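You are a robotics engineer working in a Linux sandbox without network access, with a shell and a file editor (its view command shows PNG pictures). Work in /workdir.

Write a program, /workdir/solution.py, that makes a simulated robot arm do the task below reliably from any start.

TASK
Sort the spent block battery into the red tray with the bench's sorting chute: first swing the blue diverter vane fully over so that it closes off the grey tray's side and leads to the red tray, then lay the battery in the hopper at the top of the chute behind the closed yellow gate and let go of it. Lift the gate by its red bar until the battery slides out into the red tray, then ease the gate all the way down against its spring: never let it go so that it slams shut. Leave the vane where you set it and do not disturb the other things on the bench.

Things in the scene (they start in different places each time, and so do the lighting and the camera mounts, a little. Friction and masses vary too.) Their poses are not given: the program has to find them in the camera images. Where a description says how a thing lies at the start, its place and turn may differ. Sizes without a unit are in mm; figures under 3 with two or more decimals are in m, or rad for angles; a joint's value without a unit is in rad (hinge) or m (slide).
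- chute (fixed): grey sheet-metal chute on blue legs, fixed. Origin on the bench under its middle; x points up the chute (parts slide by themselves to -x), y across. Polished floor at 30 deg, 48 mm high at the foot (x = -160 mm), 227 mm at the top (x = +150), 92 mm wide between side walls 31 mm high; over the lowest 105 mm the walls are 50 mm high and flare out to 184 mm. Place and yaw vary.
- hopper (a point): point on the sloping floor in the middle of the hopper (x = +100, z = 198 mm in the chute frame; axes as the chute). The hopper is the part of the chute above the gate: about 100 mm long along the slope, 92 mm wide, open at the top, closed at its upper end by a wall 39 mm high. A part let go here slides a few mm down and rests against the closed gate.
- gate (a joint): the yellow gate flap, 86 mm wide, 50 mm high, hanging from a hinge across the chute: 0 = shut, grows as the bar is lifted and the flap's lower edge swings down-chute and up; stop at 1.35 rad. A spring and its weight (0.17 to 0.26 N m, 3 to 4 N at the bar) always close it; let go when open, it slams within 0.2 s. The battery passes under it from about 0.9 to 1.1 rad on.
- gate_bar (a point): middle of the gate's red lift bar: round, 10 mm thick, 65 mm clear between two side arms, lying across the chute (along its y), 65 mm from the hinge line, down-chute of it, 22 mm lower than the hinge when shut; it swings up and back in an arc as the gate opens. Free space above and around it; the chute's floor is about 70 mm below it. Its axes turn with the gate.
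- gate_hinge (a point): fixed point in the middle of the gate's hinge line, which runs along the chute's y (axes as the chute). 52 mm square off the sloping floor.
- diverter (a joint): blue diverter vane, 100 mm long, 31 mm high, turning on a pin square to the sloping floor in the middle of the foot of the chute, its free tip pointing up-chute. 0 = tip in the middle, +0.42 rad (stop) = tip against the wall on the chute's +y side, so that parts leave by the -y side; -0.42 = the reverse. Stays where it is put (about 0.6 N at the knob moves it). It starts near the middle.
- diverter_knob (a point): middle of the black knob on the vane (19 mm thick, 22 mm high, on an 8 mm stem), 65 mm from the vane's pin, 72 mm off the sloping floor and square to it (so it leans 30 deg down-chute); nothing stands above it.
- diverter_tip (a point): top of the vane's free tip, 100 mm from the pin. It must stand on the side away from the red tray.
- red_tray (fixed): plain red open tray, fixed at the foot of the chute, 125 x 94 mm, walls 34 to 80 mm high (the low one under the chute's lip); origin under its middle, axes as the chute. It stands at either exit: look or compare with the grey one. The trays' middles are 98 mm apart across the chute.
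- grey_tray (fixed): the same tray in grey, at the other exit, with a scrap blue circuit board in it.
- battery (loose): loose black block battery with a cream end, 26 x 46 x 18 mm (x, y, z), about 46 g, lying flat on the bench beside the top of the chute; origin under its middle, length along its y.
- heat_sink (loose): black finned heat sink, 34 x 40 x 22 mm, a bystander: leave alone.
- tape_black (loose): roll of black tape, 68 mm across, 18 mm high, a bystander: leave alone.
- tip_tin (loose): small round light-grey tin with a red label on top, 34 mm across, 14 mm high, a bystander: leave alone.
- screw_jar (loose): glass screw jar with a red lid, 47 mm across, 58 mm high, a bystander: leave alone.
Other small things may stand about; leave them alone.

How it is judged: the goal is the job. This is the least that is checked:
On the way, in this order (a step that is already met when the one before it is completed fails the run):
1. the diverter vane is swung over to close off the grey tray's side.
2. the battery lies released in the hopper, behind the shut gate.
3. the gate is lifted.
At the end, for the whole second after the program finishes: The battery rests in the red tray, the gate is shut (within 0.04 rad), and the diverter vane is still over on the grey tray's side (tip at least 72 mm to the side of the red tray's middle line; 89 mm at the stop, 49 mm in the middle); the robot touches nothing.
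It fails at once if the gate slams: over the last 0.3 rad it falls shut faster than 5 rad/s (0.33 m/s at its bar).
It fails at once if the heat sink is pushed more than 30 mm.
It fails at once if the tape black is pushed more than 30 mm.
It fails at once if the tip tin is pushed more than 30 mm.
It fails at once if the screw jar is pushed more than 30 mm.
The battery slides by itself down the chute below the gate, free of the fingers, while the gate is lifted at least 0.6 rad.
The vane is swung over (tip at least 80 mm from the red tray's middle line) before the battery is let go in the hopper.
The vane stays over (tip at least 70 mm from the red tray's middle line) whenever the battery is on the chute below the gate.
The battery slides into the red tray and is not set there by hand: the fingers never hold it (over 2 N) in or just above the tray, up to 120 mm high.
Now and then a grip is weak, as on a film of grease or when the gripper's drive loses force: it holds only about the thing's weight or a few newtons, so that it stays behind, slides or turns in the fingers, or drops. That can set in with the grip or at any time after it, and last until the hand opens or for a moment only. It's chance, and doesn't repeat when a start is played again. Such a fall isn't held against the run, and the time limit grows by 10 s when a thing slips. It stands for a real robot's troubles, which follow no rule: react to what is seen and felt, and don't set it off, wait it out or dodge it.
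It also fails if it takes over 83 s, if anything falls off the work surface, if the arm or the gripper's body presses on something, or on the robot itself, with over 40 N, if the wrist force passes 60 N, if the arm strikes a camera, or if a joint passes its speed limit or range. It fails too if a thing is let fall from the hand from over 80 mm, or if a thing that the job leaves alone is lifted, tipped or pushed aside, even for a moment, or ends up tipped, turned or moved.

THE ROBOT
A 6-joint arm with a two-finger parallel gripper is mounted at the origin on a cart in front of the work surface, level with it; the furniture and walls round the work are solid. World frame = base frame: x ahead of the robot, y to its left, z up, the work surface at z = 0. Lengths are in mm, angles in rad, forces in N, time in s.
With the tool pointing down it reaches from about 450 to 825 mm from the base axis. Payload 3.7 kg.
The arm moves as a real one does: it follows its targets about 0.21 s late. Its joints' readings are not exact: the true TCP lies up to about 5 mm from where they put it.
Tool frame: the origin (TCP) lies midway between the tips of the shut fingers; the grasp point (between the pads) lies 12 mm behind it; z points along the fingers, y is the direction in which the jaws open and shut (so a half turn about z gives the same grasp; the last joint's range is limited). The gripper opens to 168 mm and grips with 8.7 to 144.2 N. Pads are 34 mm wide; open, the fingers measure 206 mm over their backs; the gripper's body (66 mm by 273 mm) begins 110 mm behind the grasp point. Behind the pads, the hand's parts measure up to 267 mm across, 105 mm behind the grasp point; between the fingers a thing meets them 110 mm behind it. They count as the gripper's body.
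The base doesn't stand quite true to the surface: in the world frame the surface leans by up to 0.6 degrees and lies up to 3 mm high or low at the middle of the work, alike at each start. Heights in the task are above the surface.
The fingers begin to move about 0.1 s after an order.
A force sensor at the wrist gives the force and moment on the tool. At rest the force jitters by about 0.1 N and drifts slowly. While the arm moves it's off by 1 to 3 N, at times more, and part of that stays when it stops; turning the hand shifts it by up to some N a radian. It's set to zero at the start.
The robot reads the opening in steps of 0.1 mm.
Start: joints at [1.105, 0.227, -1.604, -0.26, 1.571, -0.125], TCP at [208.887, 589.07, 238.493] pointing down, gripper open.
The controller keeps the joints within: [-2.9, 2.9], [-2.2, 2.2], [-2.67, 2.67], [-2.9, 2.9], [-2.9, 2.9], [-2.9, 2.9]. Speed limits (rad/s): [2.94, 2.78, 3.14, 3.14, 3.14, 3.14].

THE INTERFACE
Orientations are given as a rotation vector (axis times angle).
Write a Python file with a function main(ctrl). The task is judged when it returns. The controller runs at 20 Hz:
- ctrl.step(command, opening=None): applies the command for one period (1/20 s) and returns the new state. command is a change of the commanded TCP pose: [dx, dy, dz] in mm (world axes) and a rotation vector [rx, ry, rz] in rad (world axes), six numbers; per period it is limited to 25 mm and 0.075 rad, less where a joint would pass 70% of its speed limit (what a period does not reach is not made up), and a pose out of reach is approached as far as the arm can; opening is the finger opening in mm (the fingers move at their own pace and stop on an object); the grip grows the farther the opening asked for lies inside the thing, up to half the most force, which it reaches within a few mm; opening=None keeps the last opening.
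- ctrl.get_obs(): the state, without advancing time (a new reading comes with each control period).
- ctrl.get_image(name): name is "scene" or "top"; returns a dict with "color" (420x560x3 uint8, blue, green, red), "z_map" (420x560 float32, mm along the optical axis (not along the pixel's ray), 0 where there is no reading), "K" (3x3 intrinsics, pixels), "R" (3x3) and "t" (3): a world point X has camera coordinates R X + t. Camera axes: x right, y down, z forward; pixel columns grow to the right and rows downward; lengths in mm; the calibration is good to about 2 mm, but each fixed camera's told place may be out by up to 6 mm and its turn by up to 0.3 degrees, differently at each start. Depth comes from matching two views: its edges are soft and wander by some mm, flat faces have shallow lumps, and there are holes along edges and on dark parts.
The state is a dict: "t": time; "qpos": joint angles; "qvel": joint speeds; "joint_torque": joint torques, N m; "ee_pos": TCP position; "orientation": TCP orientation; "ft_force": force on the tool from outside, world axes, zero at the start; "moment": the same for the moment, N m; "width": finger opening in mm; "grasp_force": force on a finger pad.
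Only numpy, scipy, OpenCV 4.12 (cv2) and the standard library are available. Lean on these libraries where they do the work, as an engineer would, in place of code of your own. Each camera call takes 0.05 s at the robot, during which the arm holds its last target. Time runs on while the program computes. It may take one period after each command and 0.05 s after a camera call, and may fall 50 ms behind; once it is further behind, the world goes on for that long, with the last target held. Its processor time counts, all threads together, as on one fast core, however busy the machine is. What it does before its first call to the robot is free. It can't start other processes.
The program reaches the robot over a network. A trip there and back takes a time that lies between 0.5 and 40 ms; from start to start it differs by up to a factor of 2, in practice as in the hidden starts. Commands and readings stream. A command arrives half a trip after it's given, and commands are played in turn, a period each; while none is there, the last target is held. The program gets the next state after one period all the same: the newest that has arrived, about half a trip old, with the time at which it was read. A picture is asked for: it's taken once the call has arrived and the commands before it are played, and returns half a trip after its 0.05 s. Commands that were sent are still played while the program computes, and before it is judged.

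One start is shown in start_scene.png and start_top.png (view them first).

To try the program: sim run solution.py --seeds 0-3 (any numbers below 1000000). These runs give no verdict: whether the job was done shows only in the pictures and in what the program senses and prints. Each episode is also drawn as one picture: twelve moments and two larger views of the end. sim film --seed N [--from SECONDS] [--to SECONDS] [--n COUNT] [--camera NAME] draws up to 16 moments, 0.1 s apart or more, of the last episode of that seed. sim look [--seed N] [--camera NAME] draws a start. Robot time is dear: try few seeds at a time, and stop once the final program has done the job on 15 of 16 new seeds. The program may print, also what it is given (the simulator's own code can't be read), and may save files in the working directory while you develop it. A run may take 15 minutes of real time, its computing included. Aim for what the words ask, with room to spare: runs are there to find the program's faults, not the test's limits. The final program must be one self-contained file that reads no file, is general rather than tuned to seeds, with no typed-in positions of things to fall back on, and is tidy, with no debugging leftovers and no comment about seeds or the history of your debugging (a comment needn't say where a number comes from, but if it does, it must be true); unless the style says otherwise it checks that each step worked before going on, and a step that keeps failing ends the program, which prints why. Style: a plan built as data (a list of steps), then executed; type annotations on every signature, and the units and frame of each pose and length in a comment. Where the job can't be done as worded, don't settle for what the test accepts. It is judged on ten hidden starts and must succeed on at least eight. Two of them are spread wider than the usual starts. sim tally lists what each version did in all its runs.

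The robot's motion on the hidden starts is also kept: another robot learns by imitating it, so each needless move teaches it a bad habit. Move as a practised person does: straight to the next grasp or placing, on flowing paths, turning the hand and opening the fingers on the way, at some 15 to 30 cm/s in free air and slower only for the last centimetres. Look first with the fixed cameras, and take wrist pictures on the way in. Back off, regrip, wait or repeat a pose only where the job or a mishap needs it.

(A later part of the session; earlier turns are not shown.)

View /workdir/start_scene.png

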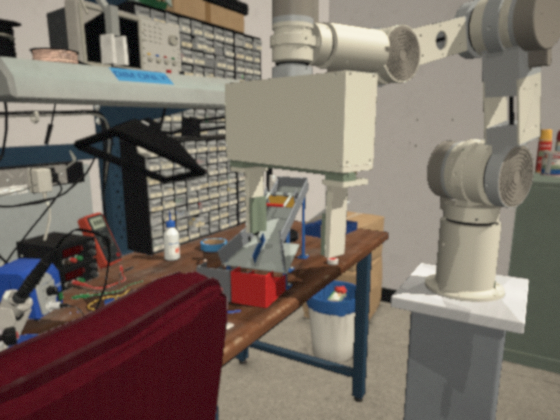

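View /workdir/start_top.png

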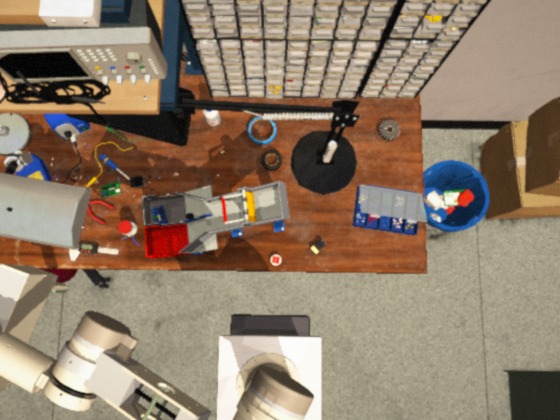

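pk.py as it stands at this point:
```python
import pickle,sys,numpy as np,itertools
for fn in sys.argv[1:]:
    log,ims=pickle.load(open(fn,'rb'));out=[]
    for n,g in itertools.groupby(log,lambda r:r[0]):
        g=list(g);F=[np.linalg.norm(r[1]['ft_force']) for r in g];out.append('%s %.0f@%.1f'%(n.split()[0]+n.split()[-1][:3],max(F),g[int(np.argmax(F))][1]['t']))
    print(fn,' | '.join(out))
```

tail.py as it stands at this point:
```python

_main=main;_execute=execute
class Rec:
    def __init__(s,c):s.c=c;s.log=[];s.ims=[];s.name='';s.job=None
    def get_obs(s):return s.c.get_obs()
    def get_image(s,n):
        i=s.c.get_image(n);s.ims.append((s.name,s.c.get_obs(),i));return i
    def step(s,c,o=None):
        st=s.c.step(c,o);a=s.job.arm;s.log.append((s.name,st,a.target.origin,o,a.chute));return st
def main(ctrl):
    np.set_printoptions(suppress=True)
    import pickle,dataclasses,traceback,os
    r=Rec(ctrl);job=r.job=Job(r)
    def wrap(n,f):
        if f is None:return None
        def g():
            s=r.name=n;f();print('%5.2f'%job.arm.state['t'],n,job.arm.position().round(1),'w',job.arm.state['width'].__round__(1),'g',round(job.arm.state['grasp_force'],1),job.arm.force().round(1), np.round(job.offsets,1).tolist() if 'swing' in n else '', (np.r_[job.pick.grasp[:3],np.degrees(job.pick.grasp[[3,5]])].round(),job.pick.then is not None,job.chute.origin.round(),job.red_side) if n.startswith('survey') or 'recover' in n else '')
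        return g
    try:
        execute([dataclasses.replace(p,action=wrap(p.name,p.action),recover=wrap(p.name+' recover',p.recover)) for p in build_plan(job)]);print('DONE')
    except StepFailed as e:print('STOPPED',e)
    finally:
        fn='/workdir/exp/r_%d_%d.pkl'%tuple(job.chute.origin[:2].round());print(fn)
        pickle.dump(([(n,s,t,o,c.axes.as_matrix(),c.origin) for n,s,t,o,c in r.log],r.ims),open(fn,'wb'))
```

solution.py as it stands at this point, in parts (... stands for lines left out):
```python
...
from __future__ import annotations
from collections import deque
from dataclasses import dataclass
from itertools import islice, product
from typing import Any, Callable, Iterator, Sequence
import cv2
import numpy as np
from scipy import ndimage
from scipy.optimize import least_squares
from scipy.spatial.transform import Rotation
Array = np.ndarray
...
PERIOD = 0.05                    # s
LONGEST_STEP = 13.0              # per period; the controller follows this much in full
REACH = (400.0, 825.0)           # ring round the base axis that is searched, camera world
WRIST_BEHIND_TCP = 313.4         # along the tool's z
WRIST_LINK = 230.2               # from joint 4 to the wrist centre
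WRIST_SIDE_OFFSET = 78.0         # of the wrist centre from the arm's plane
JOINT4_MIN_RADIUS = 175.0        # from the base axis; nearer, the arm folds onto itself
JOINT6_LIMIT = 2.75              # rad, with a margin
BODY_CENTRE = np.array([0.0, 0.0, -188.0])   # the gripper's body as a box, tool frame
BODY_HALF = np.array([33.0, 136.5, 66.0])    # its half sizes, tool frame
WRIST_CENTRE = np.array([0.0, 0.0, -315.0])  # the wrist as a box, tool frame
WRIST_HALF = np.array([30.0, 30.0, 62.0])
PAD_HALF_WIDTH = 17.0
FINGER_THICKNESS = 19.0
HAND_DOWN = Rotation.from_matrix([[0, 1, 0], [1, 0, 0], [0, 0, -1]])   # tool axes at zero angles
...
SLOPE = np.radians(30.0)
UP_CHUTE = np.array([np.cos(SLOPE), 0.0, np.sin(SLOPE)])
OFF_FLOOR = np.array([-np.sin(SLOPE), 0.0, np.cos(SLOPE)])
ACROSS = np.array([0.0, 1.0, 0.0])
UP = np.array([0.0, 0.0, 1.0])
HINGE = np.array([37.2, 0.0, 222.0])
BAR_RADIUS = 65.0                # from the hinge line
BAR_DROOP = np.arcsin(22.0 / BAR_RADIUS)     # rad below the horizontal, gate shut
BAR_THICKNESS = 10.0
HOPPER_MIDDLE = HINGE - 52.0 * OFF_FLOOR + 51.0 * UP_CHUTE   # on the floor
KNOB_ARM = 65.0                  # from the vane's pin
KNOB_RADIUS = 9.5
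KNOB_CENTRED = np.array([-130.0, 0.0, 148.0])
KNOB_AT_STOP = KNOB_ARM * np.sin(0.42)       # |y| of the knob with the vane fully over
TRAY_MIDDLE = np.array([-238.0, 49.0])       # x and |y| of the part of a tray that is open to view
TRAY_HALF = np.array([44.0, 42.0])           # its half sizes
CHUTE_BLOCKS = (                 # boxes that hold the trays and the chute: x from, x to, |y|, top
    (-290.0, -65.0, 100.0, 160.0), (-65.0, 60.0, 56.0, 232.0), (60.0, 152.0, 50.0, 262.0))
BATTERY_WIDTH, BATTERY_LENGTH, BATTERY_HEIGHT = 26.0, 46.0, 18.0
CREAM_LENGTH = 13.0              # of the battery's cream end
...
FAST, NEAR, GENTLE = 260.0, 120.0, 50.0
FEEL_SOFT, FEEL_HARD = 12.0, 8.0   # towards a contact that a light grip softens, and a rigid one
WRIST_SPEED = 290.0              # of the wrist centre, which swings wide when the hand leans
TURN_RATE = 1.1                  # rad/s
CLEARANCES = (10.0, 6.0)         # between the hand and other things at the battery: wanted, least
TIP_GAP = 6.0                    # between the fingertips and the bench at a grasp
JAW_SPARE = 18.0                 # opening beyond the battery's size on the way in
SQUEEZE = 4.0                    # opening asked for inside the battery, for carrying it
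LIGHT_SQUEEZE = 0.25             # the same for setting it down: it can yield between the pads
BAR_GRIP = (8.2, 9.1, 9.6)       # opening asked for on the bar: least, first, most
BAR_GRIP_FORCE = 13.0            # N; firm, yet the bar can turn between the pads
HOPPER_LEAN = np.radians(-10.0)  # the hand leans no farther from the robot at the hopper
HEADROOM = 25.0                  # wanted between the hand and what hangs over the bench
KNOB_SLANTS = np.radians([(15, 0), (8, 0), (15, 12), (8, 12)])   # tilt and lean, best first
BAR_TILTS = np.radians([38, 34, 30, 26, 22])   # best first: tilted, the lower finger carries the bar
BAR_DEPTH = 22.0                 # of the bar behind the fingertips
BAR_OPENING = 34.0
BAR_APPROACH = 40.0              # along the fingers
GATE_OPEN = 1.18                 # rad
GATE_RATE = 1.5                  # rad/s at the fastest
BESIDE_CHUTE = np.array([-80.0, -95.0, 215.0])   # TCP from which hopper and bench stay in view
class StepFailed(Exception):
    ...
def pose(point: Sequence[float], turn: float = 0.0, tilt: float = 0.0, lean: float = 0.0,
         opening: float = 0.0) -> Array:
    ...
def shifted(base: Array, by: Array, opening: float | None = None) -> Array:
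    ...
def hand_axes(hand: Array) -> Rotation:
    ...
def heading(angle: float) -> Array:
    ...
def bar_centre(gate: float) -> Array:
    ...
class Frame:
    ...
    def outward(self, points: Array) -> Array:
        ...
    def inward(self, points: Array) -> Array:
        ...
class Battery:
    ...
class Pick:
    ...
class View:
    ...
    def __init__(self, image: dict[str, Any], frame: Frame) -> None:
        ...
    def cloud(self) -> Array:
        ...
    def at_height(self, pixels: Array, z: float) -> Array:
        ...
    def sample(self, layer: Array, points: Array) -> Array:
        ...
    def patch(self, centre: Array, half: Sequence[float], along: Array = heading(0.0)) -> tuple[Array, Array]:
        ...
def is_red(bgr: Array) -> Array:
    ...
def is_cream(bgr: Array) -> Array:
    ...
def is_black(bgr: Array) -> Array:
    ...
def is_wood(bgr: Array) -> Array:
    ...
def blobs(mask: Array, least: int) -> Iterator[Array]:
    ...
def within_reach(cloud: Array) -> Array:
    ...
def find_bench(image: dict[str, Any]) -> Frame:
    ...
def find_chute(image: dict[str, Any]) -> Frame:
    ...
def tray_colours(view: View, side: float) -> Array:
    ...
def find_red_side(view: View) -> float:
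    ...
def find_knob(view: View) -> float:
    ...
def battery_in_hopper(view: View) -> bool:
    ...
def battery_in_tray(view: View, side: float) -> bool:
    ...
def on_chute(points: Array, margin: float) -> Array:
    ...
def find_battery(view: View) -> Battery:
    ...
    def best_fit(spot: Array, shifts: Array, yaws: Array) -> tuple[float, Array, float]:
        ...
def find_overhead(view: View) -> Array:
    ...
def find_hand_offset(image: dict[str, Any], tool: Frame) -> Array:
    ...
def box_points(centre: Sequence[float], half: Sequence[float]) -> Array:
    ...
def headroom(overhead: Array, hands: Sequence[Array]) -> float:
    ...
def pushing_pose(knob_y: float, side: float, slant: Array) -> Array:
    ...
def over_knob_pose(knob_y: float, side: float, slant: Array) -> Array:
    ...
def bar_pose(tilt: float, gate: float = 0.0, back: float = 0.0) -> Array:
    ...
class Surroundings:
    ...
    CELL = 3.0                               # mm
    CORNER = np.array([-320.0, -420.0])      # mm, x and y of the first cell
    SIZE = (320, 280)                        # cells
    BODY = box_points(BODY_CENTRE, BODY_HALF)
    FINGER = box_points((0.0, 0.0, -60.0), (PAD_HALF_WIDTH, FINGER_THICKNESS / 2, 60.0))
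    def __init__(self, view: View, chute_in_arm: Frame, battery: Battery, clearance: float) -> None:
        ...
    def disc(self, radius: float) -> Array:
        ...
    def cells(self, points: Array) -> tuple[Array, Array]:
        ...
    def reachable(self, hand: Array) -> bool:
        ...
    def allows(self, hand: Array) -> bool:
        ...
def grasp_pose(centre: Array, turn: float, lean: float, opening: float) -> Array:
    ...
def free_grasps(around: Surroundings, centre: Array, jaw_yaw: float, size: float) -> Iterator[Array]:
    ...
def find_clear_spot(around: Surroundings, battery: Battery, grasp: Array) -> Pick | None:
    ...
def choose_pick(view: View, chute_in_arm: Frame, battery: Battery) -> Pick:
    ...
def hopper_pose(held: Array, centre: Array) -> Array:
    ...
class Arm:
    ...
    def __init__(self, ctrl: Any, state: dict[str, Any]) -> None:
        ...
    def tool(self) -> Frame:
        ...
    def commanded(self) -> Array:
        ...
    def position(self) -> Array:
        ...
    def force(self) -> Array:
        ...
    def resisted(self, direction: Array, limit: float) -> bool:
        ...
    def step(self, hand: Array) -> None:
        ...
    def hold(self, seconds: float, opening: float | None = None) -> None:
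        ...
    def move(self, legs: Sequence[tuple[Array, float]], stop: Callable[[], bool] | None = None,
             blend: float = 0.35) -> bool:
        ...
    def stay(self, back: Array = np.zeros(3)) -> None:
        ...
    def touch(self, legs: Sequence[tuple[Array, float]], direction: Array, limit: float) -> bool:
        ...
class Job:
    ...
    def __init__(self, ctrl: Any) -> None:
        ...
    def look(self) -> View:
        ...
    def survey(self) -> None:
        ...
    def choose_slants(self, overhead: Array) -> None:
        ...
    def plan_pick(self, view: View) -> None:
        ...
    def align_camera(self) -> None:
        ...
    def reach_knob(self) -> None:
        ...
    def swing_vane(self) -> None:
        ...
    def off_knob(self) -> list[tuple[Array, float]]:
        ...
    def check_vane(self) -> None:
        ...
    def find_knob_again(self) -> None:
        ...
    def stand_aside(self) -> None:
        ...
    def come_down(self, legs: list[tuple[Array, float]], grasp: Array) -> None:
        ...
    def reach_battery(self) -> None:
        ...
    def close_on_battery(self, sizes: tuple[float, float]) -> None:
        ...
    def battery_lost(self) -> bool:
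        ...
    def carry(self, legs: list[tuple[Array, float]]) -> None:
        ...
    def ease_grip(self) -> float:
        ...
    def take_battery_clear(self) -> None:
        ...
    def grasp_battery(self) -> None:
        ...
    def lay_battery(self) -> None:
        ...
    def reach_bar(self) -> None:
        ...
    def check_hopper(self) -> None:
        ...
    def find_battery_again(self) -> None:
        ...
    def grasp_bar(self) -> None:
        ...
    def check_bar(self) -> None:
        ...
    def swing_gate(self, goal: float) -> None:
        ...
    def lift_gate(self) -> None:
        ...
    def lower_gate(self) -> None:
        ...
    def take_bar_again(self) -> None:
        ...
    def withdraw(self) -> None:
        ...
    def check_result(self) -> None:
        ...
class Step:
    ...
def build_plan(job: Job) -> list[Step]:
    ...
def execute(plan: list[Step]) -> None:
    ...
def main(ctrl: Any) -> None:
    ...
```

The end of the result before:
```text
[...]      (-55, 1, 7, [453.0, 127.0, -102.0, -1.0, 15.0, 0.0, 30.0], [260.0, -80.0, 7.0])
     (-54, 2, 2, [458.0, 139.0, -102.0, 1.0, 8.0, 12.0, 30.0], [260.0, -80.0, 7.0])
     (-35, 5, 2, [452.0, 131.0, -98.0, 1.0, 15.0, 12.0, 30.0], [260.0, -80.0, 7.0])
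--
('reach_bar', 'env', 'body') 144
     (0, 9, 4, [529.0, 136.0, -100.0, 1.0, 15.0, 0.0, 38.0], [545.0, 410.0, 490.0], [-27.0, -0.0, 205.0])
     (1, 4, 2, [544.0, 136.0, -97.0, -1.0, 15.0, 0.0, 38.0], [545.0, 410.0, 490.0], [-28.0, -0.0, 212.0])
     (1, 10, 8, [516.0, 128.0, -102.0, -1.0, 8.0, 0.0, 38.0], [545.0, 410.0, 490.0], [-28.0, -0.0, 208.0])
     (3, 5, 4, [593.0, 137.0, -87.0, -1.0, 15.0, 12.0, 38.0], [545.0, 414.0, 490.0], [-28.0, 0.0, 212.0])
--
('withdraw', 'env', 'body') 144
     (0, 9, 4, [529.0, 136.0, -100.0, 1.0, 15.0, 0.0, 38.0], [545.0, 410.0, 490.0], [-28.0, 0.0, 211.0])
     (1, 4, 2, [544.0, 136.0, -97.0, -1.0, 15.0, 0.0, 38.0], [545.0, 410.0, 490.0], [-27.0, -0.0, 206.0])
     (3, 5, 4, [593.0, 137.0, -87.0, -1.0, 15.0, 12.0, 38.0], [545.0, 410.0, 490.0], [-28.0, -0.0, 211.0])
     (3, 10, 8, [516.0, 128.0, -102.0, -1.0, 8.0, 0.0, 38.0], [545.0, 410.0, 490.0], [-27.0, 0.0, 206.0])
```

```bash
cd /workdir; sed -i 's/^HEADROOM = 25.0/HEADROOM = 36.0/' solution.py; python3 t6.py 2 > o.txt & cat solution.py tail.py > dev.py; sed -i "s/job.chute.origin.round(),job.red_side)/job.chute.origin.round(),job.red_side,np.degrees([*job.knob_slant,job.bar_tilt]).round())/" dev.py tail.py; sim run dev.py --seeds 10-11; wait; grep -A3 -E "(knob|vane|bar|withdraw)', '(env|chute)" o.txt; python3 pk.py $(ls -t exp/r_*|head -2)
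```

```bash
cd /workdir; sed -n '1,100p;545,960p' solution.py; awk 'length>120' solution.py
```

```text
seed 10: stopped at 11.14 s: the force at the wrist passed 60 N (11.14 s, 0.13 s of it while the program computed)
  peaks (forces smoothed over 0.04 s; joint_speed as a share of its limit): {'wrist_N': 60.14, 'joint_speed': 0.53}
  printed:
     0.00 survey the bench [-486.5 -390.9  240.5] w 168.0 g 0.0 [0. 0. 0.]  (array([215., -37.,   6.,  82.,   0.]), True, array([544.,  61.,  -5.]), -1.0, array([15.,  0., 38.]))
     2.99 reach the knob [-135.6  -38.9  181. ] w 0.4 g 0.0 [-0.5  1.1 -0.3]  
     5.23 swing the vane [-128.2    0.9  138.2] w 0.4 g 8.5 [  1.7 -17.3  12.9] [[1.0, 2.8, -3.1], [1.2, 4.5, -2.1]] 
     9.18 reach the battery [215.8 -35.8  12.7] w 63.9 g 0.0 [ 0.2  0.2 -0.6]  
     9.18 check the vane [215.8 -35.8  12.7] w 63.9 g 0.0 [ 0.2  0.2 -0.6]  
    /workdir/exp/r_544_61.pkl
seed 11: ran (29.84 s, 0.28 s of it while the program computed)
  peaks (forces smoothed over 0.04 s; joint_speed as a share of its limit): {'wrist_N': 23.97, 'joint_speed': 0.54}
  printed:
     0.00 survey the bench [-457.9 -366.6  241.1] w 168.0 g 0.0 [0. 0. 0.]  (array([320., -12.,   6.,  76.,   0.]), True, array([541., 104.,  -4.]), 1.0, array([15.,  0., 38.]))
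     3.35 reach the knob [-135.2   22.7  181.1] w 0.4 g 0.0 [-0.4 -0.1 -0.3]  
     5.51 swing the vane [-127.4   -0.6  138.5] w 0.4 g 9.3 [ -4.3  18.2 -15.8] [[-7.3, 4.5, -3.6], [-6.1, 4.6, -2.9]] 
     9.61 reach the battery [319.4 -11.6  13. ] w 63.9 g 0.0 [-0.  -0.1 -0.4]  
     9.61 check the vane [319.4 -11.6  13. ] w 63.9 g 0.0 [-0.  -0.1 -0.4]  
    14.14 take the battery clear [ 304.7 -102.    10.8] w 44.1 g 0.0 [-0.5 -0.7 -0.8]  
    14.64 grasp the battery [ 304.8 -101.8    7.2] w 25.8 g 72.1 [-1.1 -2.   6. ]  
    19.19 lay the battery in the hopper [104.2   0.2 208.5] w 30.8 g 0.0 [-1.3 -0.8 -0.4]  
    21.19 reach the bar [-11.    0.3 184.9] w 34.0 g 0.0 [-0.5  0.2  0.1]  
    22.27 grasp the bar [-11.5  -0.1 182.1] w 9.3 g 6.9 [-8.3  2.9  0.2]  
    23.93 lift the gate [  3.6  -0.7 254.4] w 9.2 g 13.5 [-0.7 -3.1 -6.5]  
    26.40 ease the gate down [-10.    1.  181.5] w 23.5 g 0.0 [-0.5 -0.5  0.1]  
    28.45 withdraw [ 64.6   0.2 315.1] w 34.0 g 0.0 [ 0.1 -0.4  0.1]  
    DONE
    /workdir/exp/r_541_104.pkl
seed 10 drawn, picture: /workdir/pics/film_27_10.png
seed 11 drawn, picture: /workdir/pics/film_27_11.png
2 run
('reach_knob', 'env', 'body') 144
     (2, 1, 7, [453.0, 127.0, -102.0, -1.0, 15.0, 12.0, 30.0], [378.0, 410.0, 525.0], [-135.0, -33.0, 182.0])
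     (9, 4, 2, [544.0, 136.0, -97.0, -1.0, 15.0, 0.0, 38.0], [509.0, 410.0, 525.0], [-135.0, -35.0, 181.0])
     (11, 0, 1, [493.0, 125.0, -98.0, -1.0, 15.0, 12.0, 30.0], [390.0, 410.0, 525.0], [-135.0, -33.0, 182.0])
--
('swing_vane', 'env', 'body') 144
     (2, 1, 7, [453.0, 127.0, -102.0, -1.0, 15.0, 12.0, 30.0], [378.0, 410.0, 525.0], [-135.0, -33.0, 181.0])
     (9, 4, 2, [544.0, 136.0, -97.0, -1.0, 15.0, 0.0, 38.0], [509.0, 410.0, 525.0], [-133.0, -36.0, 169.0])
     (11, 0, 1, [493.0, 125.0, -98.0, -1.0, 15.0, 12.0, 30.0], [390.0, 410.0, 525.0], [-135.0, -33.0, 181.0])
--
('reach_bar', 'env', 'body') 144
     (1, 4, 2, [544.0, 136.0, -97.0, -1.0, 15.0, 0.0, 38.0], [545.0, 410.0, 490.0], [-28.0, -0.0, 212.0])
     (1, 10, 8, [516.0, 128.0, -102.0, -1.0, 8.0, 0.0, 38.0], [545.0, 410.0, 490.0], [-28.0, -0.0, 208.0])
     (6, 0, 7, [579.0, 122.0, -90.0, 1.0, 15.0, 12.0, 38.0], [545.0, 410.0, 490.0], [-28.0, -0.0, 208.0])
--
('reach_bar', 'chute', 'fing') 144
     (11, 0, 1, [493.0, 125.0, -98.0, -1.0, 15.0, 12.0, 30.0], [475.0, 89.0, 227.0], [79.0, -0.0, 251.0])
     (11, 0, 2, [556.0, 75.0, -87.0, -1.0, 8.0, 0.0, 38.0], [544.0, 36.0, 227.0], [79.0, 0.0, 251.0])
     (11, 0, 3, [490.0, 113.0, -104.0, -1.0, 15.0, 0.0, 34.0], [467.0, 78.0, 227.0], [79.0, 0.0, 251.0])
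--
('withdraw', 'env', 'body') 144
     (1, 4, 2, [544.0, 136.0, -97.0, -1.0, 15.0, 0.0, 38.0], [545.0, 410.0, 490.0], [-27.0, -0.0, 206.0])
     (3, 10, 8, [516.0, 128.0, -102.0, -1.0, 8.0, 0.0, 38.0], [545.0, 410.0, 490.0], [-27.0, 0.0, 206.0])
     (8, 0, 7, [579.0, 122.0, -90.0, 1.0, 15.0, 12.0, 38.0], [545.0, 410.0, 490.0], [-27.0, -0.0, 206.0])
exp/r_541_104.pkl reachkno 3@2.8 | swingvan 18@5.4 | reachbat 24@5.6 | takecle 8@10.3 | graspbat 6@14.6 | layhop 19@19.0 | reachbar 3@20.5 | graspbar 13@22.0 | liftgat 16@23.0 | easedow 14@24.5 | withdrawwit 2@27.1
exp/r_544_61.pkl reachkno 3@2.7 | swingvan 16@5.2 | reachbat 20@5.3 | takecle 78@11.1
```

```text
"""Sort the block battery into the red tray with the sorting chute.

Units: mm, rad, N, s.  Frames:
  arm frame     the base frame, as the arm's own readings give it;
  camera world  the base frame, as the top camera's calibration gives it (some mm off the arm frame);
  chute frame   origin on the bench under the chute's middle, x up the chute, y across, z up;
  tool frame    origin at the TCP, z along the fingers, y along the jaws' travel.
Positions and poses are in the chute frame unless their comment names another.

A pose is the vector (x, y, z, turn, tilt, lean, opening): the TCP in mm, three angles in rad and the
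finger opening in mm.  At zero angles the hand points down with its jaws along the chute.  `turn` is
about the vertical, `tilt` lays the hand back down-chute, and `lean` lays it over to -y about the
jaws' axis.
"""
from __future__ import annotations

from collections import deque
from dataclasses import dataclass
from itertools import islice, product
from typing import Any, Callable, Iterator, Sequence

import cv2
import numpy as np
from scipy import ndimage
from scipy.optimize import least_squares
from scipy.spatial.transform import Rotation

Array = np.ndarray

# ---- The robot (lengths in mm) ----
PERIOD = 0.05                    # s
LONGEST_STEP = 13.0              # per period; the controller follows this much in full
REACH = (400.0, 825.0)           # ring round the base axis that is searched, camera world
WRIST_BEHIND_TCP = 313.4         # along the tool's z
WRIST_LINK = 230.2               # from joint 4 to the wrist centre
WRIST_SIDE_OFFSET = 78.0         # of the wrist centre from the arm's plane
JOINT4_MIN_RADIUS = 175.0        # from the base axis; nearer, the arm folds onto itself
JOINT6_LIMIT = 2.75              # rad, with a margin
BODY_CENTRE = np.array([0.0, 0.0, -188.0])   # the gripper's body as a box, tool frame
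BODY_HALF = np.array([33.0, 136.5, 66.0])    # its half sizes, tool frame
WRIST_CENTRE = np.array([0.0, 0.0, -315.0])  # the wrist as a box, tool frame
WRIST_HALF = np.array([30.0, 30.0, 62.0])
PAD_HALF_WIDTH = 17.0
FINGER_THICKNESS = 19.0
HAND_DOWN = Rotation.from_matrix([[0, 1, 0], [1, 0, 0], [0, 0, -1]])   # tool axes at zero angles

# ---- The chute and the battery (lengths in mm, chute frame) ----
SLOPE = np.radians(30.0)
UP_CHUTE = np.array([np.cos(SLOPE), 0.0, np.sin(SLOPE)])
OFF_FLOOR = np.array([-np.sin(SLOPE), 0.0, np.cos(SLOPE)])
ACROSS = np.array([0.0, 1.0, 0.0])
UP = np.array([0.0, 0.0, 1.0])
HINGE = np.array([37.2, 0.0, 222.0])
BAR_RADIUS = 65.0                # from the hinge line
BAR_DROOP = np.arcsin(22.0 / BAR_RADIUS)     # rad below the horizontal, gate shut
BAR_THICKNESS = 10.0
HOPPER_MIDDLE = HINGE - 52.0 * OFF_FLOOR + 51.0 * UP_CHUTE   # on the floor
KNOB_ARM = 65.0                  # from the vane's pin
KNOB_RADIUS = 9.5
KNOB_CENTRED = np.array([-130.0, 0.0, 148.0])
KNOB_AT_STOP = KNOB_ARM * np.sin(0.42)       # |y| of the knob with the vane fully over
TRAY_MIDDLE = np.array([-238.0, 49.0])       # x and |y| of the part of a tray that is open to view
TRAY_HALF = np.array([44.0, 42.0])           # its half sizes
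CHUTE_BLOCKS = (                 # boxes that hold the trays and the chute: x from, x to, |y|, top
    (-290.0, -65.0, 100.0, 160.0), (-65.0, 60.0, 56.0, 232.0), (60.0, 152.0, 50.0, 262.0))
BATTERY_WIDTH, BATTERY_LENGTH, BATTERY_HEIGHT = 26.0, 46.0, 18.0
CREAM_LENGTH = 13.0              # of the battery's cream end

# ---- The motion (lengths in mm, speeds in mm/s) ----
FAST, NEAR, GENTLE = 260.0, 120.0, 50.0
FEEL_SOFT, FEEL_HARD = 12.0, 8.0   # towards a contact that a light grip softens, and a rigid one
WRIST_SPEED = 290.0              # of the wrist centre, which swings wide when the hand leans
TURN_RATE = 1.1                  # rad/s
CLEARANCES = (10.0, 6.0)         # between the hand and other things at the battery: wanted, least
TIP_GAP = 6.0                    # between the fingertips and the bench at a grasp
JAW_SPARE = 18.0                 # opening beyond the battery's size on the way in
SQUEEZE = 4.0                    # opening asked for inside the battery, for carrying it
LIGHT_SQUEEZE = 0.25             # the same for setting it down: it can yield between the pads
BAR_GRIP = (8.2, 9.1, 9.6)       # opening asked for on the bar: least, first, most
BAR_GRIP_FORCE = 13.0            # N; firm, yet the bar can turn between the pads
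HOPPER_LEAN = np.radians(-10.0)  # the hand leans no farther from the robot at the hopper
HEADROOM = 36.0                  # wanted between the hand and what hangs over the bench
KNOB_SLANTS = np.radians([(15, 0), (8, 0), (15, 12), (8, 12)])   # tilt and lean, best first
BAR_TILTS = np.radians([38, 34, 30, 26, 22])   # best first: tilted, the lower finger carries the bar
BAR_DEPTH = 22.0                 # of the bar behind the fingertips
BAR_OPENING = 34.0
BAR_APPROACH = 40.0              # along the fingers
GATE_OPEN = 1.18                 # rad
GATE_RATE = 1.5                  # rad/s at the fastest
BESIDE_CHUTE = np.array([-80.0, -95.0, 215.0])   # TCP from which hopper and bench stay in view


class StepFailed(Exception):
    """A step did not work; the message says why."""


def pose(point: Sequence[float], turn: float = 0.0, tilt: float = 0.0, lean: float = 0.0,
         opening: float = 0.0) -> Array:
    """Build a pose from a TCP position (mm), angles (rad) and an opening (mm)."""
    return np.array([*point, turn, tilt, lean, opening], dtype=float)
    """Moves the hand through poses in the chute frame."""

    def __init__(self, ctrl: Any, state: dict[str, Any]) -> None:
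        self.ctrl = ctrl
        self.state = state
        self.target = self.tool()                             # the last command, arm frame
        self.opening = float(state["width"])                  # mm, the last command
        self.chute = Frame(Rotation.identity(), np.zeros(3))  # the chute frame in the arm frame
        self.forces = deque([np.zeros(3)] * 12, maxlen=12)    # N, chute axes: the latest readings

    def tool(self) -> Frame:
        """The measured tool frame in the arm frame."""
        return Frame(Rotation.from_rotvec(self.state["orientation"]), np.array(self.state["ee_pos"]))

    def commanded(self) -> Array:
        """The pose last commanded."""
        turn, pitch, lean = (self.chute.axes.inv() * self.target.axes * HAND_DOWN.inv()).as_euler("ZYX")
        return pose(self.chute.inward(self.target.origin), turn, -pitch, lean, self.opening)

    def position(self) -> Array:
        """The measured TCP (mm)."""
        return self.chute.inward(self.state["ee_pos"])

    def force(self) -> Array:
        """The force on the tool (N, chute axes)."""
        return self.chute.axes.inv().apply(self.state["ft_force"])

    def resisted(self, direction: Array, limit: float) -> bool:
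        """Whether the force against `direction` has just risen by over `limit` (N)."""
        readings = np.array(self.forces)
        return bool((np.median(readings[:-2], axis=0) - readings[-1]) @ direction > limit)

    def step(self, hand: Array) -> None:
        """Command a pose for one period."""
        target = Frame(self.chute.axes * hand_axes(hand), self.chute.outward(hand[:3]))
        change = np.r_[target.origin - self.target.origin, (target.axes * self.target.axes.inv()).as_rotvec()]
        self.target, self.opening = target, float(hand[6])
        self.state = self.ctrl.step(change, self.opening)
        self.forces.append(self.force())

    def hold(self, seconds: float, opening: float | None = None) -> None:
        """Keep the pose, with another opening (mm) if one is given."""
        hand = shifted(self.commanded(), np.zeros(3), opening)
        for _ in range(round(seconds / PERIOD)):
            self.step(hand)

    def move(self, legs: Sequence[tuple[Array, float]], stop: Callable[[], bool] | None = None,
             blend: float = 0.35) -> bool:
        """Flow through (pose, speed in mm/s) legs, rounding corners over `blend` seconds.

        Returns True if `stop` ended the move early.
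        """
        poses = np.array([self.commanded()] + [hand for hand, _ in legs])
        change = np.diff(poses, axis=0)
        wrists = [hand[:3] - hand_axes(hand).apply(WRIST_BEHIND_TCP * UP) for hand in poses]   # mm
        seconds = np.max([np.linalg.norm(change[:, :3], axis=1) / [speed for _, speed in legs],
                          np.linalg.norm(np.diff(wrists, axis=0), axis=1) / WRIST_SPEED,
                          np.linalg.norm(change[:, 3:6], axis=1) / TURN_RATE], axis=0)
        times = np.r_[0.0, np.cumsum(seconds + 1e-3)]
        window = round(blend / PERIOD)
        ticks = np.arange(2 - window, np.ceil(times[-1] / PERIOD) + window) * PERIOD
        path = np.column_stack([np.convolve(np.interp(ticks, times, column), np.ones(window) / window, "valid")
                                for column in poses.T])
        for hand in path:
            self.step(hand)
            if stop is not None and stop():
                return True
        return False

    def stay(self, back: Array = np.zeros(3)) -> None:
        """Take back the part of the command that the arm has not followed yet, and `back` (mm) more."""
        hand = self.commanded()
        lead = self.position() - hand[:3] + back   # mm
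        steps = int(np.linalg.norm(lead) / LONGEST_STEP) + 1
        for done in range(1, steps + 1):
            self.step(shifted(hand, lead * done / steps))

    def touch(self, legs: Sequence[tuple[Array, float]], direction: Array, limit: float) -> bool:
        """Follow legs until something resists `direction` by `limit` (N); True if it did."""
        touched = self.move(legs, lambda: self.resisted(direction, limit), blend=0.25)
        for _ in range(5):   # the arm is still catching up
            if not touched:
                self.hold(PERIOD)
                touched = self.resisted(direction, limit)
        if touched:
            self.stay(-0.5 * direction)
        return touched


# =====================================================================================================
# The job
# =====================================================================================================
class Job:
    """What is known about the scene, and the actions and checks that the plan is made of."""

    def __init__(self, ctrl: Any) -> None:
        self.ctrl = ctrl
        self.arm = Arm(ctrl, ctrl.get_obs())
        self.chute: Frame                    # the chute frame in the camera world
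        self.red_side = 0.0                  # 1 or -1: the red tray's side in y
        self.knob_y = 0.0                    # mm
        self.knob_slant = KNOB_SLANTS[0]     # rad, the hand's tilt and lean at the knob
        self.bar_tilt = BAR_TILTS[0]         # rad
        self.pick: Pick
        self.offsets: list[Array] = []       # mm, base axes: readings of camera world less arm frame
        self.grip_width = 0.0                # mm, of the battery in the fingers
        self.in_hopper = False
        self.bar_grip = np.zeros(7)          # the pose that holds the bar with the gate shut
        self.gate = 0.0                      # rad, as commanded

    # ---- Looking ----
    def look(self) -> View:
        """A new picture from the top camera."""
        return View(self.ctrl.get_image("top"), self.chute)

    def survey(self) -> None:
        """Find the chute, the red tray, the knob and the battery, and choose how to hold the hand."""
        image = self.ctrl.get_image("top")
        self.chute = find_chute(image)
        self.arm.chute = Frame(self.chute.axes, self.chute.origin * [1, 1, 0])   # the bench is at z = 0
        view = View(image, self.chute)
        self.red_side = find_red_side(view)
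        self.knob_y = find_knob(view)
        self.choose_slants(find_overhead(view))
        self.plan_pick(view)

    def choose_slants(self, overhead: Array) -> None:
        """Slant the hand at the knob and at the bar as far as the points overhead (mm) leave room."""
        self.knob_slant = max(KNOB_SLANTS, key=lambda slant: headroom(
            overhead, [place(self.knob_y, self.red_side, slant) for place in (over_knob_pose, pushing_pose)]))
        self.bar_tilt = max(BAR_TILTS, key=lambda tilt: headroom(
            overhead, [bar_pose(tilt, back=BAR_APPROACH), bar_pose(tilt, GATE_OPEN / 2), bar_pose(tilt, GATE_OPEN)]))

    def plan_pick(self, view: View) -> None:
        """Find the battery on the bench and choose how to pick it up."""
        self.pick = choose_pick(view, self.arm.chute, find_battery(view))

    def align_camera(self) -> None:
        """Tie the camera world to the arm frame by finding the gripper in a picture."""
        image = self.ctrl.get_image("top")
        self.arm.state = self.ctrl.get_obs()
        offset = find_hand_offset(image, self.arm.tool())
        if np.linalg.norm(offset) > 30.0:
            raise StepFailed("the gripper is not where the arm's readings put it")
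        self.offsets.append(offset)
        self.arm.chute = Frame(self.chute.axes, self.chute.origin - np.mean(self.offsets, axis=0))

    # ---- The vane ----
    def reach_knob(self) -> None:
        """Swing in low and close to the base, which keeps the wide hand from under the bench's lamp."""
        start, goal = self.arm.commanded(), over_knob_pose(self.knob_y, self.red_side, self.knob_slant)
        start_xy, goal_xy = (self.arm.chute.outward(hand[:3])[:2] for hand in (start, goal))   # mm, arm frame
        first, last = np.arctan2(start_xy[1], start_xy[0]), np.arctan2(goal_xy[1], goal_xy[0])
        legs = []
        for bearing_share, radius, share in ((0.15, 460.0, 0.3), (0.7, 435.0, 0.6)):   # radius in mm
            via = start + share * (goal - start)
            via[:3] = self.arm.chute.inward(radius * heading(first + bearing_share * (last - first)) + 175.0 * UP)
            legs.append((via, FAST))
        self.arm.move(legs + [(goal, FAST)])
        self.arm.hold(0.25)

    def swing_vane(self) -> None:
        """Push the knob towards the grey tray's side until the vane's stop is felt."""
        self.align_camera()
        push = -self.red_side * ACROSS
        beside = pushing_pose(self.knob_y + 9.0 * self.red_side, self.red_side, self.knob_slant)
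        at_stop = pushing_pose(-self.red_side * KNOB_AT_STOP, self.red_side, self.knob_slant)
        felt = self.arm.touch([(beside, NEAR), (shifted(at_stop, -6.5 * push), 70.0),
                               (shifted(at_stop, 9.0 * push), FEEL_HARD)], push, 3.5)
        short = (at_stop[:3] - self.arm.position()) @ push   # mm
        if not felt or short > 7.0:
            raise StepFailed("the vane's stop was not felt where it should be")
        self.align_camera()

    def off_knob(self) -> list[tuple[Array, float]]:
        """Legs that take the fingers up from the knob without dragging it back."""
        here = self.arm.commanded()
        return [(shifted(here, np.array([-8.0, 9.0 * self.red_side, 18.0])), NEAR),
                (shifted(here, np.array([-5.0, 9.0 * self.red_side, 55.0])), FAST)]

    def check_vane(self) -> None:
        """The knob must be seen at the grey tray's side, once the hand is out of the way."""
        if not self.in_hopper and -self.red_side * find_knob(self.look()) < KNOB_AT_STOP - 7.0:
            raise StepFailed("the vane is not over on the grey tray's side")

    def find_knob_again(self) -> None:
        """Stand aside, see where the knob is now and come back over it."""
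        self.stand_aside()
        self.knob_y = find_knob(self.look())
        self.arm.move([(over_knob_pose(self.knob_y, self.red_side, self.knob_slant), FAST)])

    def stand_aside(self) -> None:
        """Rise and go beside the chute, out of the camera's way."""
        here = self.arm.commanded()
        if on_chute(here[:3], 0.0):
            risen = shifted(here, hand_axes(here).apply(-70.0 * UP))
        else:
            risen = shifted(here, max(0.0, 190.0 - here[2]) * UP)
        out = pose([risen[0], min(risen[1], BESIDE_CHUTE[1] - 15.0), risen[2] + 15.0], *here[3:6] / 2, here[6])
        self.arm.move([(risen, FAST), (out, FAST), (pose(BESIDE_CHUTE), FAST)])
        self.arm.hold(0.25)

    # ---- The battery ----
    def come_down(self, legs: list[tuple[Array, float]], grasp: Array) -> None:
        """Follow legs and go on down to a pose at the bench, stopping short if something is met."""
        legs = legs + [(shifted(grasp, 14.0 * UP), 0.7 * FAST * np.cos(grasp[5])), (grasp, GENTLE)]
        if self.arm.move(legs, lambda: self.arm.position()[2] < 130.0 and self.arm.resisted(-UP, 8.0)):
            self.arm.stay()
            if self.arm.position()[2] > grasp[2] + 7.0:
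                raise StepFailed("the fingers met something above the bench")

    def reach_battery(self) -> None:
        """Pass along the near side of the chute and come down round the battery."""
        if self.in_hopper:
            return
        grasp = self.pick.grasp
        legs = []
        if self.arm.commanded()[2] < BESIDE_CHUTE[2] - 30.0:
            legs = self.off_knob() + [(pose(BESIDE_CHUTE), FAST)]
        beside = min(grasp[1], BESIDE_CHUTE[1] - 15.0)
        corner = pose([min(grasp[0], 190.0) + min(0.5 * (grasp[1] - beside), 40.0), beside, 205.0],
                      grasp[3], 0.0, 0.2 * grasp[5], grasp[6])
        self.come_down(legs + [(corner, FAST), (shifted(grasp, 170.0 * UP), FAST * (1.0 - abs(grasp[5])))], grasp)

    def close_on_battery(self, sizes: tuple[float, float]) -> None:
        """Close on something within `sizes` (mm); a grip that feels weak is taken afresh."""
        arm = self.arm
        for _ in range(3):
            for _ in range(30):
                before = arm.state["width"]
                arm.hold(PERIOD, max(arm.opening - 4.0, before - 14.0, 0.0))
                stalled = before - arm.opening > 12.0 or arm.state["grasp_force"] > 5.0
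                if before < sizes[0] or (stalled and before - arm.state["width"] < 0.3):
                    break
            self.grip_width = arm.state["width"]
            if not sizes[0] < self.grip_width < sizes[1]:
                raise StepFailed(f"the fingers closed to {self.grip_width:.0f} mm, not on the battery")
            if arm.state["grasp_force"] > 5.0:
                arm.hold(PERIOD, self.grip_width - SQUEEZE)
                return
            arm.hold(0.35, self.grip_width + 8.0)
        raise StepFailed("the grip on the battery stays weak")

    def battery_lost(self) -> bool:
        """Whether the fingers have closed in on where the battery was."""
        return self.arm.state["width"] < self.grip_width - 0.7 * SQUEEZE and self.arm.state["grasp_force"] < 1.0

    def carry(self, legs: list[tuple[Array, float]]) -> None:
        """Follow legs with the grip kept, and stop if the battery slips out."""
        grip = self.arm.opening
        if self.arm.move([(shifted(hand, np.zeros(3), grip), speed) for hand, speed in legs], self.battery_lost):
            raise StepFailed("the battery slipped out of the fingers")

    def ease_grip(self) -> float:
        """Hold the battery lightly for setting it down; returns that opening (mm)."""
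        self.arm.opening = self.arm.state["width"] - LIGHT_SQUEEZE
        return self.arm.opening

    def take_battery_clear(self) -> None:
        """If need be, set the battery down where the hand has room, and turn to grasp it across."""
        set_down, then = self.pick.set_down, self.pick.then
        if self.in_hopper or set_down is None or then is None:
            return
        self.close_on_battery((BATTERY_LENGTH - 5.0, BATTERY_LENGTH + 8.0))
        here = self.arm.commanded()
        set_down = shifted(set_down, (here[2] + 1.0 - set_down[2]) * UP)
        self.carry([(shifted(here, 12.0 * UP), NEAR), (shifted(set_down, 12.0 * UP), 0.7 * FAST)])
        self.arm.move([(shifted(set_down, np.zeros(3), self.ease_grip()), GENTLE)], blend=0.2)
        self.arm.hold(0.2)
        self.arm.hold(0.15, set_down[6])
        self.come_down([(shifted(set_down, 20.0 * UP), NEAR), (shifted(then.grasp, 20.0 * UP, set_down[6]), NEAR)],
                       then.grasp)
        self.pick = then

    def grasp_battery(self) -> None:
        """Close across the battery."""
        if not self.in_hopper:
            self.close_on_battery((BATTERY_HEIGHT - 3.0, BATTERY_WIDTH + 7.0))

    def lay_battery(self) -> None:
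        """Carry the battery over the hopper's end wall, lower it onto the floor and let go."""
        if self.in_hopper:
            return
        arm, here = self.arm, self.arm.commanded()
        down = hopper_pose(here, self.pick.centre)
        risen = pose([max(here[0] - 15.0, 205.0), here[1], 285.0], 0.45 * here[3], 0.0, (here[5] + down[5]) / 2)
        over_wall = pose([155.0, (here[1] + down[1]) / 2, 312.0], 0.15 * here[3], 0.6 * SLOPE, down[5])
        self.carry([(shifted(here, 25.0 * UP), NEAR), (shifted(here, 165.0 * UP), FAST), (risen, FAST),
                    (over_wall, FAST), (shifted(down, 75.0 * OFF_FLOOR), FAST),
                    (shifted(down, 24.0 * OFF_FLOOR), 0.7 * FAST)])
        grip = self.ease_grip()
        felt = arm.touch([(shifted(down, 5.0 * OFF_FLOOR, grip), GENTLE),
                          (shifted(down, -10.0 * OFF_FLOOR, grip), FEEL_SOFT)], -OFF_FLOOR, 3.0)
        if not felt:
            raise StepFailed("the hopper's floor was not felt")
        arm.hold(0.2, self.grip_width + 7.0)

    def reach_bar(self) -> None:
        """Come out of the hopper, over the hinge and down round the bar."""
        here, goal = self.arm.commanded(), bar_pose(self.bar_tilt)
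        before = bar_pose(self.bar_tilt, back=BAR_APPROACH)
        if self.in_hopper:
            legs = [(shifted(before, 25.0 * UP), FAST)]
        else:
            rise = 92.0 - (here[:3] - HOPPER_MIDDLE) @ OFF_FLOOR     # mm
            legs = [(shifted(here, 25.0 * OFF_FLOOR), NEAR), (shifted(here, rise * OFF_FLOOR), FAST)]
        if self.arm.move(legs + [(before, FAST), (goal, 0.7 * NEAR)],
                         lambda: self.arm.position()[0] < HINGE[0] and self.arm.resisted(-OFF_FLOOR, 8.0)):
            self.arm.stay()
            raise StepFailed("the fingers met something on the way to the bar")
        self.arm.hold(0.2)

    def check_hopper(self) -> None:
        """The battery must be seen behind the gate."""
        if not battery_in_hopper(self.look()):
            raise StepFailed("the battery is not in the hopper")

    def find_battery_again(self) -> None:
        """Stand aside and see where the battery has got to."""
        self.arm.hold(0.2, max(self.arm.opening, self.arm.state["width"] + 7.0))
        self.stand_aside()
        view = self.look()
        self.in_hopper = battery_in_hopper(view)
        if not self.in_hopper:
            self.plan_pick(view)

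    # ---- The gate ----
    def grasp_bar(self) -> None:
        """Close on the bar; when one finger meets it first, shift so that both share it."""
        arm = self.arm
        rest, hand = arm.force(), arm.commanded()
        jaws = hand_axes(hand).apply(ACROSS)
        load = 0.0   # N, along the jaws
        for _ in range(30):
            hand[6] = max(hand[6] - (4.0 if hand[6] > 20.0 else 1.0), BAR_GRIP[1])
            arm.step(hand)
            load = (arm.force() - rest) @ jaws
            if abs(load) > 3.0 or arm.state["width"] < BAR_THICKNESS + 0.3:
                break
        off_middle = np.copysign(max(0.0, arm.state["width"] - BAR_THICKNESS) / 2, load)   # mm
        arm.step(shifted(hand, off_middle * jaws))
        arm.hold(0.3, BAR_GRIP[1])
        while arm.state["grasp_force"] < 3.0 and arm.opening > BAR_GRIP[0]:
            arm.hold(PERIOD, arm.opening - 0.1)
        self.bar_grip, self.gate = arm.commanded(), 0.0

    def check_bar(self) -> None:
        """The bar must be between the pads."""
        if abs(self.arm.state["width"] - BAR_THICKNESS) > 3.0 or self.arm.state["grasp_force"] < 1.0:
            raise StepFailed("the fingers do not hold the bar")

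    def swing_gate(self, goal: float) -> None:
        """Take the bar smoothly along its arc to a gate angle (rad), keeping the grip's force."""
        start = self.gate
        roll = hand_axes(self.bar_grip).apply(-0.35 * BAR_THICKNESS * UP)   # mm/rad: it mostly rolls on the lower pad
        ticks = max(4, round(abs(goal - start) / GATE_RATE * np.pi / 2 / PERIOD))
        for share in (1.0 - np.cos(np.linspace(0.0, np.pi, ticks + 1)[1:])) / 2:
            self.gate = start + share * (goal - start)
            loosen = np.clip(0.003 * (self.arm.state["grasp_force"] - BAR_GRIP_FORCE), -0.05, 0.05)   # mm
            self.bar_grip[6] = np.clip(self.bar_grip[6] + loosen, BAR_GRIP[0], BAR_GRIP[2])
            self.arm.step(shifted(self.bar_grip, bar_centre(self.gate) - bar_centre(0.0) + self.gate * roll))

    def lift_gate(self) -> None:
        """Lift the gate and hold it until the battery has left the hopper."""
        self.swing_gate(GATE_OPEN)
        for _ in range(4):
            self.arm.hold(0.4)
            if not battery_in_hopper(self.look()):
                return
        raise StepFailed("the battery did not slide out of the hopper")

    def lower_gate(self) -> None:
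        """Ease the gate down until its seat is felt, then open the fingers gradually."""
        arm = self.arm
        self.swing_gate(0.0)
        closing = (bar_centre(0.0) - bar_centre(0.01)) / (0.01 * BAR_RADIUS)
        arm.touch([(shifted(arm.commanded(), 8.0 * closing), FEEL_HARD)], closing, 4.0)
        self.gate = 0.0
        for opening in np.linspace(BAR_THICKNESS, BAR_OPENING, 8):
            arm.hold(PERIOD, opening)

    def take_bar_again(self) -> None:
        """Put the gate down if it is up, let go, and line the fingers up with the bar afresh."""
        if self.gate > 0.0:
            self.lower_gate()
        self.arm.hold(0.3, BAR_OPENING)
        self.align_camera()
        self.arm.move([(bar_pose(self.bar_tilt), GENTLE)])
        self.arm.hold(0.2)

    def withdraw(self) -> None:
        """Draw the fingers off the bar and rise up-chute, out of the camera's view of the trays."""
        here = self.arm.commanded()
        off = shifted(here, hand_axes(here).apply(-BAR_APPROACH * UP))
        self.arm.move([(off, NEAR), (pose([65.0, 0.0, 315.0], opening=BAR_OPENING), FAST)])
        self.arm.hold(0.2)

    def check_result(self) -> None:
        """The battery must be seen in the red tray."""
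        if not battery_in_tray(self.look(), self.red_side):
            raise StepFailed("the battery is not to be seen in the red tray")


@dataclass(frozen=True)
class Step:
    """One step of the plan.  Its action and its check raise StepFailed if it did not work."""
    name: str
    action: Callable[[], None]
    check: Callable[[], None] | None = None
    recover: Callable[[], None] | None = None    # done after a failure
    resume_at: str | None = None                 # the step to go on from then; by default this one
    tries: int = 3


def build_plan(job: Job) -> list[Step]:
    """The whole job as a list of steps."""
```

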